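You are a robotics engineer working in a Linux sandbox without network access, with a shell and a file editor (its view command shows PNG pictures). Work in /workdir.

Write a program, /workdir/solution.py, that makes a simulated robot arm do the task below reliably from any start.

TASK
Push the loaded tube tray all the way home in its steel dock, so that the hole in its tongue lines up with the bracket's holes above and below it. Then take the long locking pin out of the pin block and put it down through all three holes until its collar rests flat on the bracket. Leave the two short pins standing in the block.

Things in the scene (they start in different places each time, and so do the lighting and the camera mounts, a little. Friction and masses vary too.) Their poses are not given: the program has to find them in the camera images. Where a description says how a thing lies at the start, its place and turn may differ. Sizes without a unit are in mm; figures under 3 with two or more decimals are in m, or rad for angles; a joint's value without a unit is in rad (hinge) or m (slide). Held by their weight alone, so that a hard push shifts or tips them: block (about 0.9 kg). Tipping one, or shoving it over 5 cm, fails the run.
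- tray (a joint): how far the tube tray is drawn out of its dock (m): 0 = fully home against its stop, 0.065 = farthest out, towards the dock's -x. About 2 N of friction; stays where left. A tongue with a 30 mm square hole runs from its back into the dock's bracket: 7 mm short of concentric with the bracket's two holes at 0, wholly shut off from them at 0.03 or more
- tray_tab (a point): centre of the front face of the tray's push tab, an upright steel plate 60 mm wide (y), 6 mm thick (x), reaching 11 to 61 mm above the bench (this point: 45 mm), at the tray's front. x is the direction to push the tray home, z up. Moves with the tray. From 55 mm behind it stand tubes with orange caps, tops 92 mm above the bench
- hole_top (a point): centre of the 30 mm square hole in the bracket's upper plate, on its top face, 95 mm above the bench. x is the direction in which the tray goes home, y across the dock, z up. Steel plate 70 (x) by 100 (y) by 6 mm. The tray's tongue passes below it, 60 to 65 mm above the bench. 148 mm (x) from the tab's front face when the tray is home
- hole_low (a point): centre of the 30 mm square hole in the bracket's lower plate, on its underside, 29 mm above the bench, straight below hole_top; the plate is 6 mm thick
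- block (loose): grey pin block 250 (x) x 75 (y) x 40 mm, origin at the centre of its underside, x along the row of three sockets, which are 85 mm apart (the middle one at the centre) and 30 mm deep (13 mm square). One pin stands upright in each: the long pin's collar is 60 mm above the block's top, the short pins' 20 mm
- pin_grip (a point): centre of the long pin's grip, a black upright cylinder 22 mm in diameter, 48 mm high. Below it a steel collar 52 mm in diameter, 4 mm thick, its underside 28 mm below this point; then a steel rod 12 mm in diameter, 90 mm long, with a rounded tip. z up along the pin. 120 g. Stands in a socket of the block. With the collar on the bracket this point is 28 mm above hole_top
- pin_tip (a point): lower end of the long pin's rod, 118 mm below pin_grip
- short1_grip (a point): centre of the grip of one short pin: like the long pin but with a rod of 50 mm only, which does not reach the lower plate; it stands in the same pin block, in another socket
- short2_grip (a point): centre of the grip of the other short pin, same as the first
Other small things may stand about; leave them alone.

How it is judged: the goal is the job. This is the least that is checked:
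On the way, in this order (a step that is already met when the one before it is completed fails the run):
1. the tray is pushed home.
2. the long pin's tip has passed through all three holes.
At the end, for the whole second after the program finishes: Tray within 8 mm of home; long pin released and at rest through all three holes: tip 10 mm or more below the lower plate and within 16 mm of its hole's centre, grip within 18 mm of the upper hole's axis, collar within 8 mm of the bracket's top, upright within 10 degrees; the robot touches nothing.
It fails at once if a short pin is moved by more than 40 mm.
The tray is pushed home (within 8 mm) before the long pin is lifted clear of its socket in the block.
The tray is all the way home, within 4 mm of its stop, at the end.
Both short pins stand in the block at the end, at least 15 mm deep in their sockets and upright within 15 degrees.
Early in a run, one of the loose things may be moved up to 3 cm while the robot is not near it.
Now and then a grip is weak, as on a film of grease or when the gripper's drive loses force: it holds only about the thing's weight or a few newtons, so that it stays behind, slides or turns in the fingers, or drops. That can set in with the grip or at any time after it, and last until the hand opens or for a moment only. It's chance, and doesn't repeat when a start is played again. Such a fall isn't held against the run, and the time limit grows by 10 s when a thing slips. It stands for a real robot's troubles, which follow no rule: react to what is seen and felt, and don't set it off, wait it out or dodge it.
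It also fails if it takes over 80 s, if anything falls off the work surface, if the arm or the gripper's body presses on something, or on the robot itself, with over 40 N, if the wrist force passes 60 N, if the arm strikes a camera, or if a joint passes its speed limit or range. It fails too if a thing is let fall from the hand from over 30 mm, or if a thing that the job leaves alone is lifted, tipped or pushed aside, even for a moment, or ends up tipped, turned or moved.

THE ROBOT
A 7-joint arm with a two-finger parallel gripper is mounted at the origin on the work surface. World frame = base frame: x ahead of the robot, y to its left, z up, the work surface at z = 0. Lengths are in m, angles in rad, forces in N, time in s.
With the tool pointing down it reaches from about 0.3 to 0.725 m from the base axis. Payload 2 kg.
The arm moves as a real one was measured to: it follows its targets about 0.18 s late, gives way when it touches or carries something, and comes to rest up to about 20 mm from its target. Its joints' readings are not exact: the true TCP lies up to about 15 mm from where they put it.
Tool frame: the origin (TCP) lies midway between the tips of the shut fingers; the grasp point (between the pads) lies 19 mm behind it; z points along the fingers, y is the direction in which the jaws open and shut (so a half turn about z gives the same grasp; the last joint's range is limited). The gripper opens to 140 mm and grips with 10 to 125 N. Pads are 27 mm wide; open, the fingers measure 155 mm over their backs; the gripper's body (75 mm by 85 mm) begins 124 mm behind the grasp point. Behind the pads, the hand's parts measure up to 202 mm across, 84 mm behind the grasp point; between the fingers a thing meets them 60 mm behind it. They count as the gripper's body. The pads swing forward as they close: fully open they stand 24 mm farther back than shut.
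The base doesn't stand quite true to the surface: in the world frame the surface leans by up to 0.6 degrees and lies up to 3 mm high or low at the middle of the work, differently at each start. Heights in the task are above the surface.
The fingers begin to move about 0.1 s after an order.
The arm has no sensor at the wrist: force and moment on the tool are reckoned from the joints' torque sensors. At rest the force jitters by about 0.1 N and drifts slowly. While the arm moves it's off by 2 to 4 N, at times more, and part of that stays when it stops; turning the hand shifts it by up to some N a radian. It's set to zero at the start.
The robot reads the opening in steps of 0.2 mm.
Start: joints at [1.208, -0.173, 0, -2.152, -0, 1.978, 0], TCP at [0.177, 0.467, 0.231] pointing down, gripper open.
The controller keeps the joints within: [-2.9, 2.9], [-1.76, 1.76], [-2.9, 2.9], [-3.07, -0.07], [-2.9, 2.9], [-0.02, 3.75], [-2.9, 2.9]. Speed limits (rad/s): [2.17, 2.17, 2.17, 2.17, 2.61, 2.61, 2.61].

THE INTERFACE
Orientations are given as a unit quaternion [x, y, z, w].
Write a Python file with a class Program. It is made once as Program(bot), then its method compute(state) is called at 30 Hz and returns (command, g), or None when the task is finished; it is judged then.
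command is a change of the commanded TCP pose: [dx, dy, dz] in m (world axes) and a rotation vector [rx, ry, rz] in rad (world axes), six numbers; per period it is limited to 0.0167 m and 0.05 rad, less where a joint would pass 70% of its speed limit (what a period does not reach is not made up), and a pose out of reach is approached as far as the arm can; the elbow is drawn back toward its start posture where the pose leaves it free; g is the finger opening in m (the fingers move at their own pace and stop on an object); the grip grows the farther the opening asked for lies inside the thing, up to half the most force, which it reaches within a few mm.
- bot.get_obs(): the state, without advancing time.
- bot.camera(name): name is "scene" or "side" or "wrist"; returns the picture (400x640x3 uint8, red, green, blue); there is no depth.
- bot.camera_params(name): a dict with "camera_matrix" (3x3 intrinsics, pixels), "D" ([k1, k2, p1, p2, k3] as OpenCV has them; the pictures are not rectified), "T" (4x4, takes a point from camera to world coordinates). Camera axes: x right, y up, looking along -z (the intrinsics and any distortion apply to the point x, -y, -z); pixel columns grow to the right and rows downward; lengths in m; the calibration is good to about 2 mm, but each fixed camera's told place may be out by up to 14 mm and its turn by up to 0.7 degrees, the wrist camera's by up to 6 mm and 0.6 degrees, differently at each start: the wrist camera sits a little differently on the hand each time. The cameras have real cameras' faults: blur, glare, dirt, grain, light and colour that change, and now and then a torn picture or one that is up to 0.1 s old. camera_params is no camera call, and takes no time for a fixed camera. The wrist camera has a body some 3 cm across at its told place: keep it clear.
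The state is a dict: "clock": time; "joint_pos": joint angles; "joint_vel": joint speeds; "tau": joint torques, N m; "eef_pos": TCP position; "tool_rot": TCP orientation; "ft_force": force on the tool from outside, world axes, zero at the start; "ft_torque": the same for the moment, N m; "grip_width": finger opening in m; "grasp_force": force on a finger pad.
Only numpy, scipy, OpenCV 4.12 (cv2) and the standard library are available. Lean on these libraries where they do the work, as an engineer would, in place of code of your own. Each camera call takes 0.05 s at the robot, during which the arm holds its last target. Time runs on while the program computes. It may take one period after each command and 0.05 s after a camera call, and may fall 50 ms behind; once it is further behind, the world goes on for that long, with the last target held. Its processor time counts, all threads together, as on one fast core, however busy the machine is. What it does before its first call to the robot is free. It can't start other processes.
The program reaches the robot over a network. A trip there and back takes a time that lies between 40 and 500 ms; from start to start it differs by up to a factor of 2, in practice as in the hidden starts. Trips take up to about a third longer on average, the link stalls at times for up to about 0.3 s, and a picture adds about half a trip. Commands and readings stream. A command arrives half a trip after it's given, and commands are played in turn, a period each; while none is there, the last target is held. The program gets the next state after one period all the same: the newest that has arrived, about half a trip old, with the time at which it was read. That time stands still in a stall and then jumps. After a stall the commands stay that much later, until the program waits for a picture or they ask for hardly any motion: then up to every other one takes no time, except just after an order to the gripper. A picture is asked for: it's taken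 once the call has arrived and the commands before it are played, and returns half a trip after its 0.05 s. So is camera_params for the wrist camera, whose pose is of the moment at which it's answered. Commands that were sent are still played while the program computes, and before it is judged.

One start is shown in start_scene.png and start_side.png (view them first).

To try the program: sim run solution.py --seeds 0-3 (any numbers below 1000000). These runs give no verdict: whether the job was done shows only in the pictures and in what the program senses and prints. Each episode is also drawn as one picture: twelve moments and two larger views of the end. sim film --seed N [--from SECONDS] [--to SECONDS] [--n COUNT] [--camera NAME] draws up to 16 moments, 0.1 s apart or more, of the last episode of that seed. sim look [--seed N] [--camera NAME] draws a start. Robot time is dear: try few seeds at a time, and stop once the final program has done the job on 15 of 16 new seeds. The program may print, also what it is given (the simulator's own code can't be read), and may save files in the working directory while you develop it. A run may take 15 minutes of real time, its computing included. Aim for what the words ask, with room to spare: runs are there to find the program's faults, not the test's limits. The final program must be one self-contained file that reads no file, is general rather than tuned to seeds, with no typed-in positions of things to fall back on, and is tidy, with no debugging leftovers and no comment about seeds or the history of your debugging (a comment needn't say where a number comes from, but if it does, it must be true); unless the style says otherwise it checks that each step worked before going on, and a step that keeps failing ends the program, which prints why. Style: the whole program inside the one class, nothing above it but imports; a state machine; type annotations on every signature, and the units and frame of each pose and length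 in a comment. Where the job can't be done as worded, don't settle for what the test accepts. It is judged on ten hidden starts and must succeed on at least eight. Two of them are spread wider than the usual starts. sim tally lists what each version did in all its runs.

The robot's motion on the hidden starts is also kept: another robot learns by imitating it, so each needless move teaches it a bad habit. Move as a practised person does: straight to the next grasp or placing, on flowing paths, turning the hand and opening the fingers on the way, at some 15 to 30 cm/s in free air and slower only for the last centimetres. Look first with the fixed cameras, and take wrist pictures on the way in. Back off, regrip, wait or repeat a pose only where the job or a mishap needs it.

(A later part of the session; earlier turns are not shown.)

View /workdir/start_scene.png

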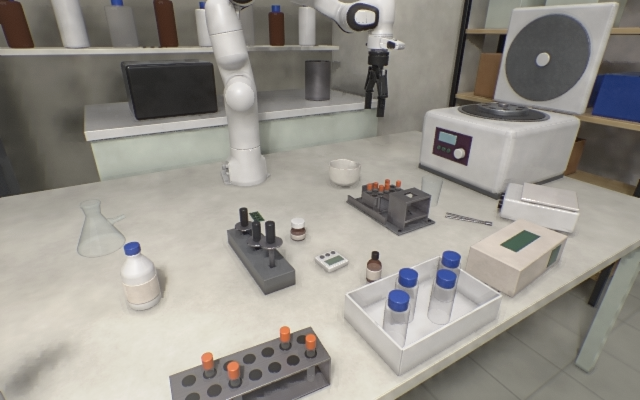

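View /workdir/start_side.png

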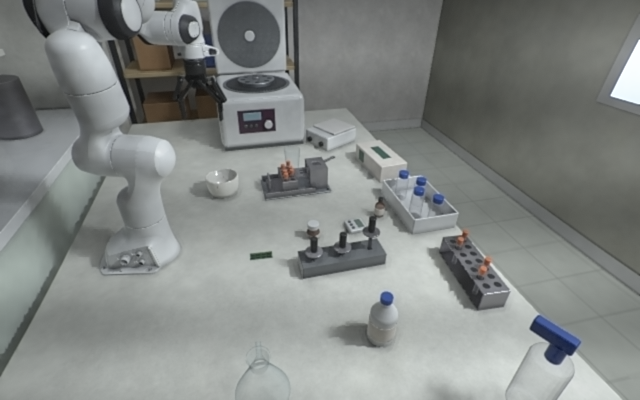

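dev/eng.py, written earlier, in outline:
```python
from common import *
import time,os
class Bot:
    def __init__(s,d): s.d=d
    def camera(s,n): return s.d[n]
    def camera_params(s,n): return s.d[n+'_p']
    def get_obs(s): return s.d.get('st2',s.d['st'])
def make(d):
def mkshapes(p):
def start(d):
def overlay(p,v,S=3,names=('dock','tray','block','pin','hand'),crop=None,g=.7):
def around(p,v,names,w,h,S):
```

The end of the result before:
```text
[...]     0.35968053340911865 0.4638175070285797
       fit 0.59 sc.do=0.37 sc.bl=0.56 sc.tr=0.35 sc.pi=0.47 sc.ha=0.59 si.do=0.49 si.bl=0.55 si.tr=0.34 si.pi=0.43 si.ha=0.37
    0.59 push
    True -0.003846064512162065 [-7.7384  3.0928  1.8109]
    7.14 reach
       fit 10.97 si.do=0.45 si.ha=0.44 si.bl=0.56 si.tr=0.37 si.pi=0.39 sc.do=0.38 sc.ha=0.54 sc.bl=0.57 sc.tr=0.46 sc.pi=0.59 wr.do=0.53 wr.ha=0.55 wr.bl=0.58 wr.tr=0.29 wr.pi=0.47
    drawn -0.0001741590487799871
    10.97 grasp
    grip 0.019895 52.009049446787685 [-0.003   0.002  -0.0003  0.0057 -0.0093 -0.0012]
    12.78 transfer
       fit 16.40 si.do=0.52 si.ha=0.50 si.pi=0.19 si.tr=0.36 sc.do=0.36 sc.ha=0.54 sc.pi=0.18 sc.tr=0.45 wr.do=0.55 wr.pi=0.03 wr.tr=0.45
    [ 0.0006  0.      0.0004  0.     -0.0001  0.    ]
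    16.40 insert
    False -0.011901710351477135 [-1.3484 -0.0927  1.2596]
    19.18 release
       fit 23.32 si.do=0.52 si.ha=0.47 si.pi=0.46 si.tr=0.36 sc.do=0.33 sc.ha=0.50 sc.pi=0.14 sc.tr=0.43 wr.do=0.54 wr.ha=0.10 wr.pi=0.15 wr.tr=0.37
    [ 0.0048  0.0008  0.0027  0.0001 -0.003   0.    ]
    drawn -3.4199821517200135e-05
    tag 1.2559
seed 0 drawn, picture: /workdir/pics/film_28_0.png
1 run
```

```bash
cd /workdir/dev; cat > show.py <<'E'
from eng import *
import sys
def runs(): return sorted(glob.glob('/workdir/data/run_*.pkl'))
def load(k): 
    f=runs()[int(k)] if '.' not in str(k) else [r for r in runs() if r.endswith(str(k)+'.pkl')][-1]
    return pickle.load(open(f,'rb'))
class RB:
    def __init__(s,r): s.r=r; s.st=r['st0']
    def camera(s,n): return s.im
    def camera_params(s,n): return s.r['par'][n]
    def get_obs(s): return s.st
def views(p,f):
    V=[]
    for n,im,q,o in f['views']:
        p.bot.im=im; p.bot.st=dict(p.bot.st,joint_pos=q,grip_width=o); V.append(p.snap(n))
    return V
def restore(p,f): p.error=f['error'].copy(); p.anchor=dict(f['anchor']); p.parent=dict(f['parent']); p.shapes['block']=p.Shape(**f['block'])
def plots(r):
    L=r['log']; t=[l['st']['clock'] for l in L]; H=np.array([l['hand'][:3,3] for l in L]); T=np.array([l['target'][:3,3] for l in L])
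    E=[H[i]-T[max(0,i-17):i+1][np.argmin(np.linalg.norm(T[max(0,i-17):i+1]-H[i],axis=1))] for i in range(len(L))]
    ims=[plot(t,np.c_[H-H[-1]*(1,1,0),T-H[-1]*(1,1,0)],name='pos'),plot(t,np.clip(np.array(E)*1e3,-12,12),name='cross err'),
     plot(t,[np.clip(R.from_matrix(l['hand'][:3,:3]@l['target'][:3,:3].T).as_rotvec(),-.04,.04) for l in L],name='rot'),
     plot(t,[l['st']['ft_force'] for l in L],name='F'),plot(t,[l['st']['joint_vel'] for l in L],name='qd'),
     plot(t,[[l['st']['grip_width']*1e3,l['st']['grasp_force'],l['g']*1e3] for l in L],name='g')]
    return np.vstack(ims)
def pics(r,sel=None):
    p=Program(RB(r)); rows=[]
    for i,f in enumerate(r['fits']):
        if sel and i not in sel: continue
        V=views(p,f); restore(p,f); row=[]
        for v in sorted(V,key=lambda v:v.camera):
            w=p.frames(v.joints); c=p.project(v.camera,w,w['pin'][:3,3]-(0,0,.03))[0][0]; S=2.5 if v.camera=='wrist' else 5
            row.append(cv2.getRectSubPix(overlay(p,v,S),(620,460),tuple(np.round(c*S)+.5)))
        while len(row)<3: row.append(row[0]*0)
        rows.append(np.hstack(row))
    return np.vstack(rows)
if __name__=='__main__':
    r=load(sys.argv[1]); save('../pics/a.png',plots(r)); save('../pics/b.png',pics(r,[int(x) for x in sys.argv[2:]]))
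E
python3 show.py -1
```

View /workdir/pics/film_28_0.png

View /workdir/pics/a.png

View /workdir/pics/b.png

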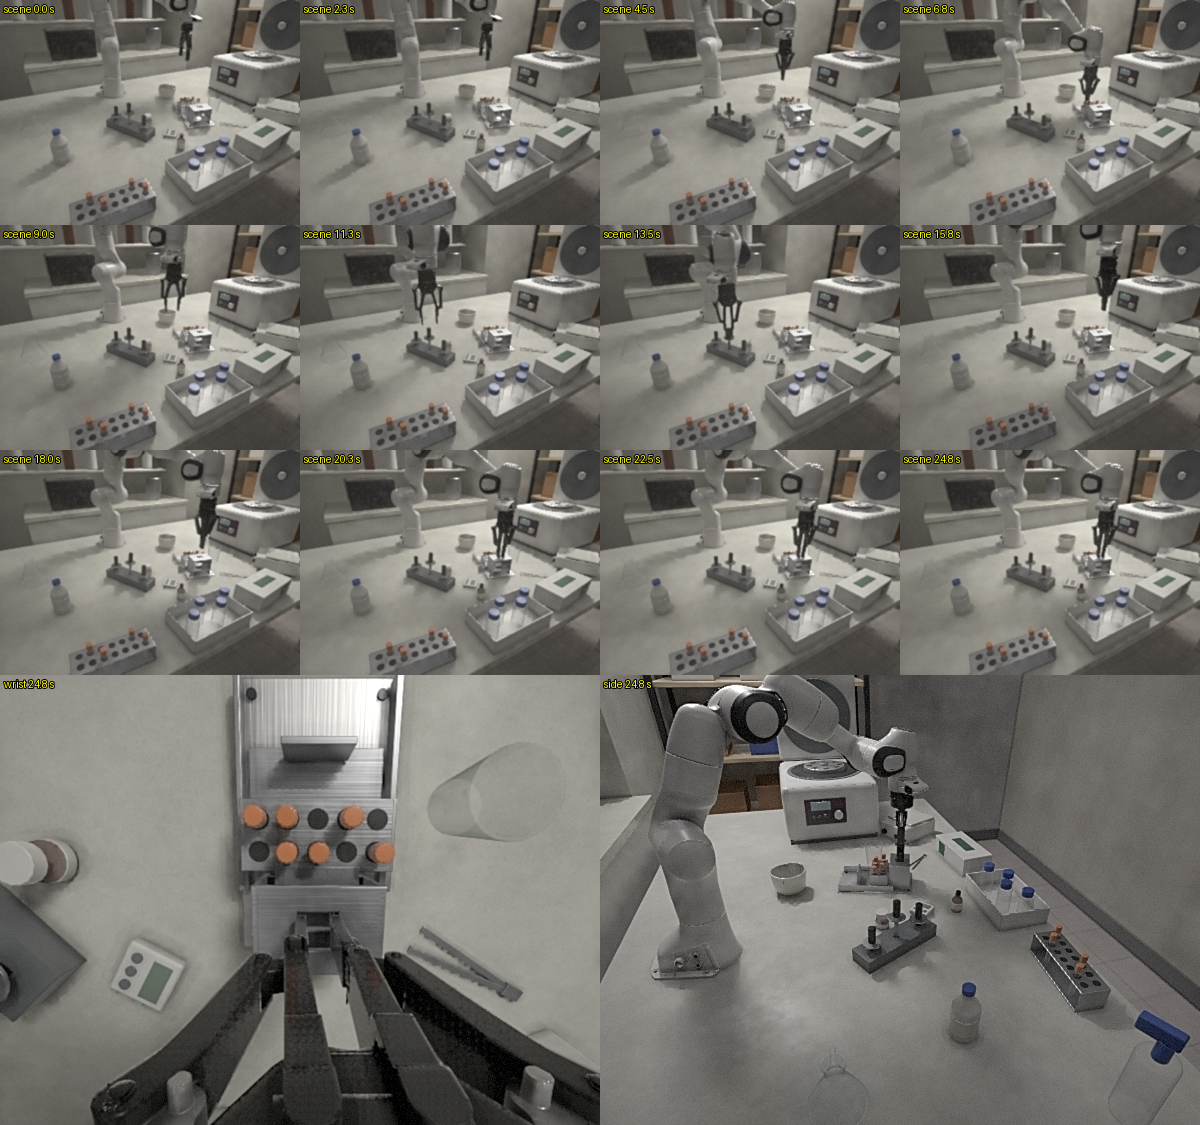

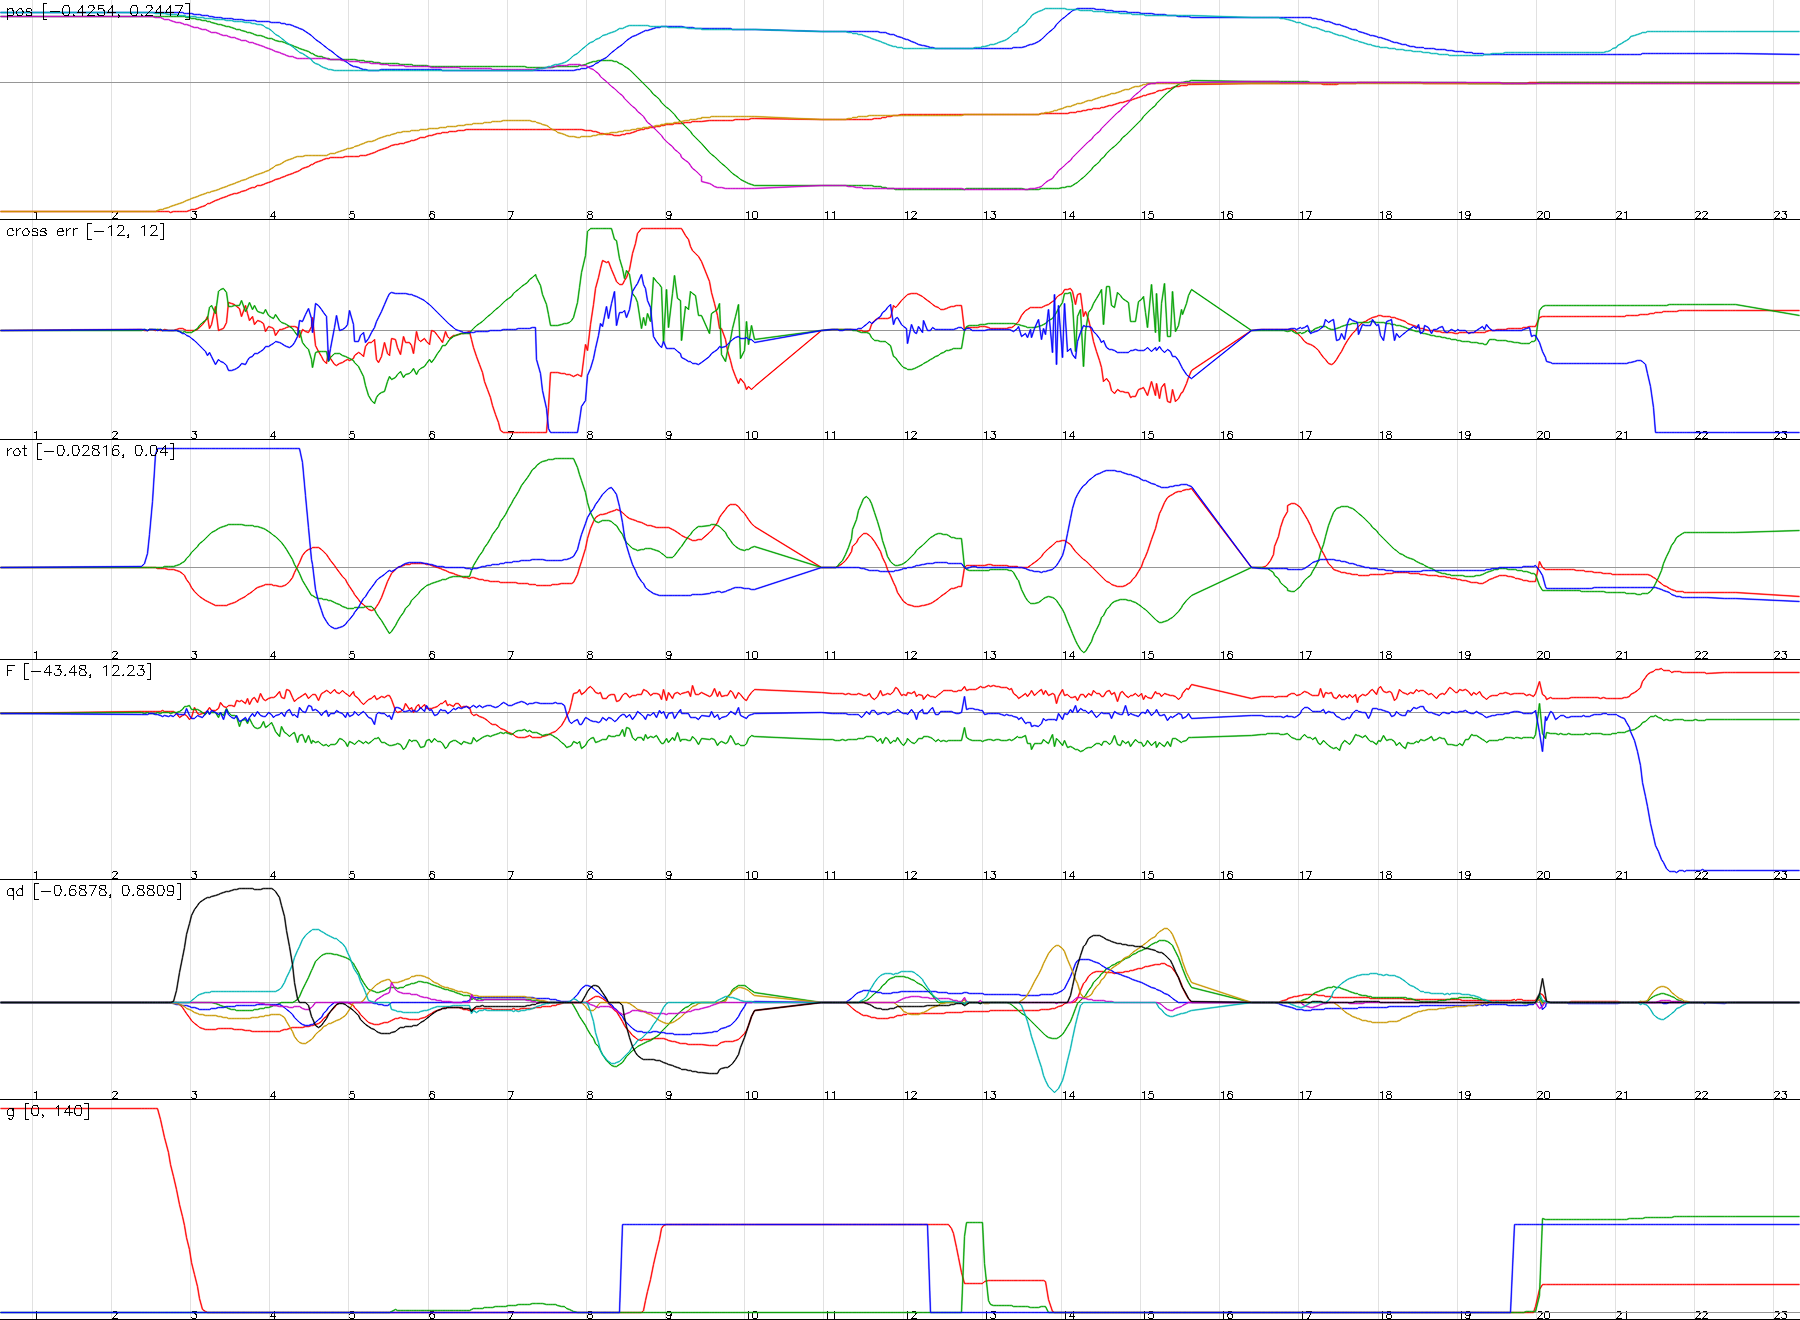

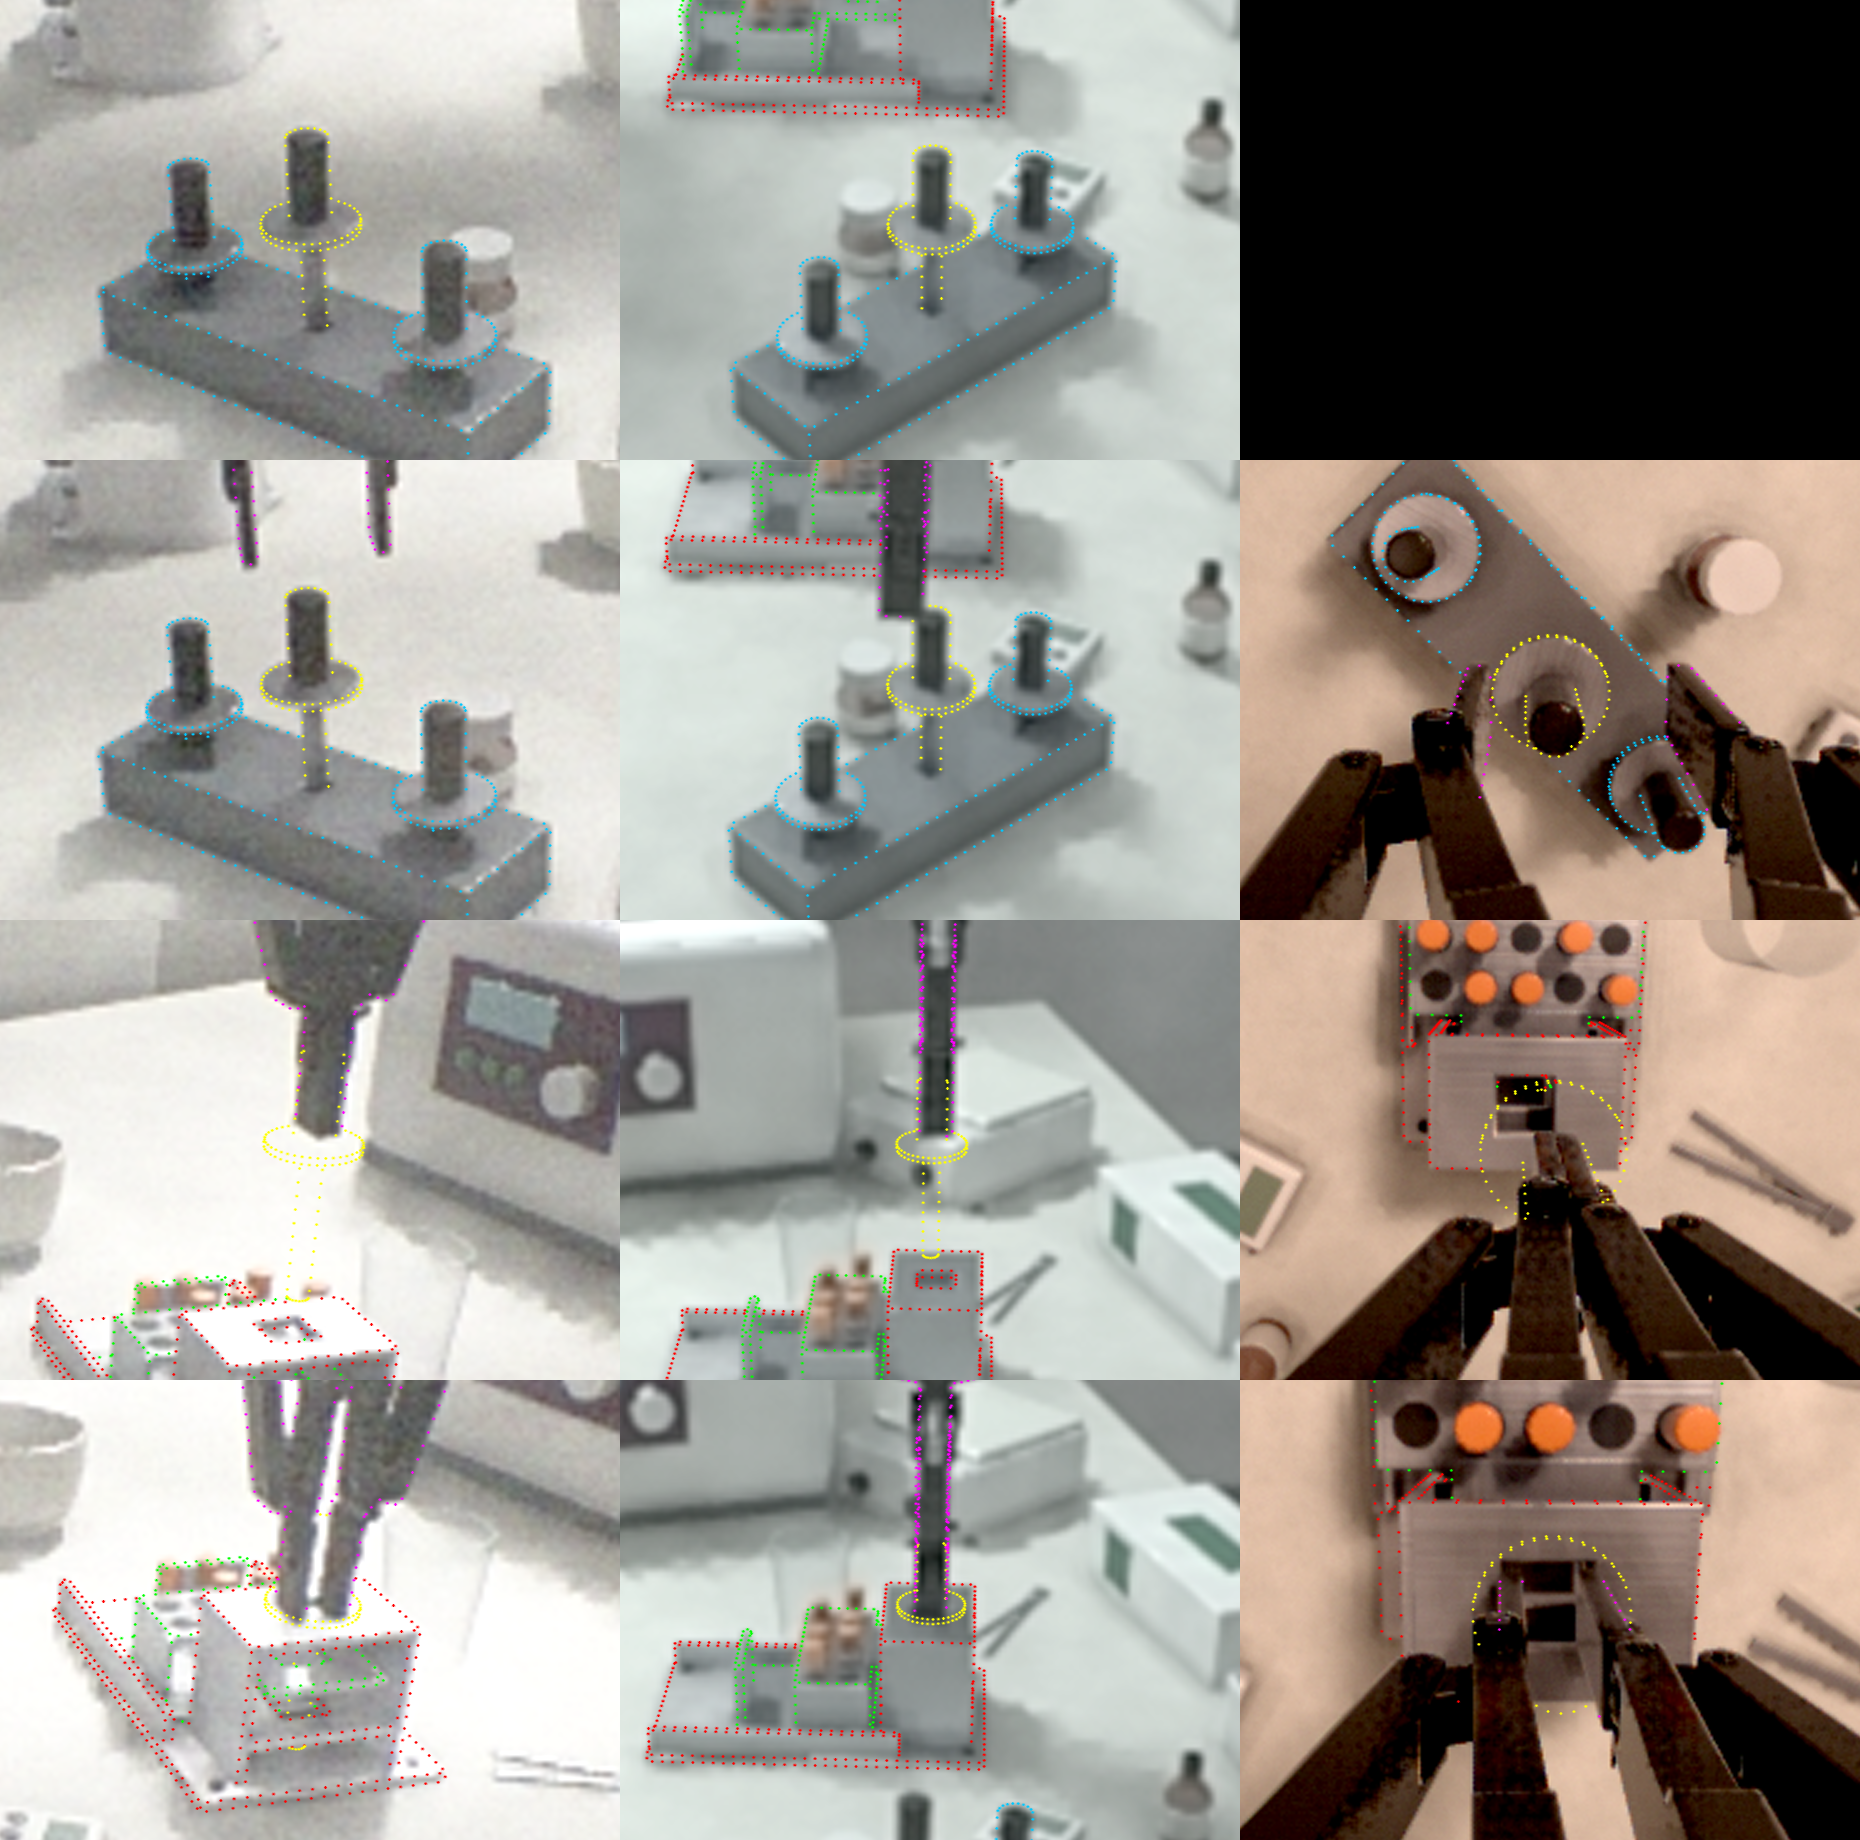

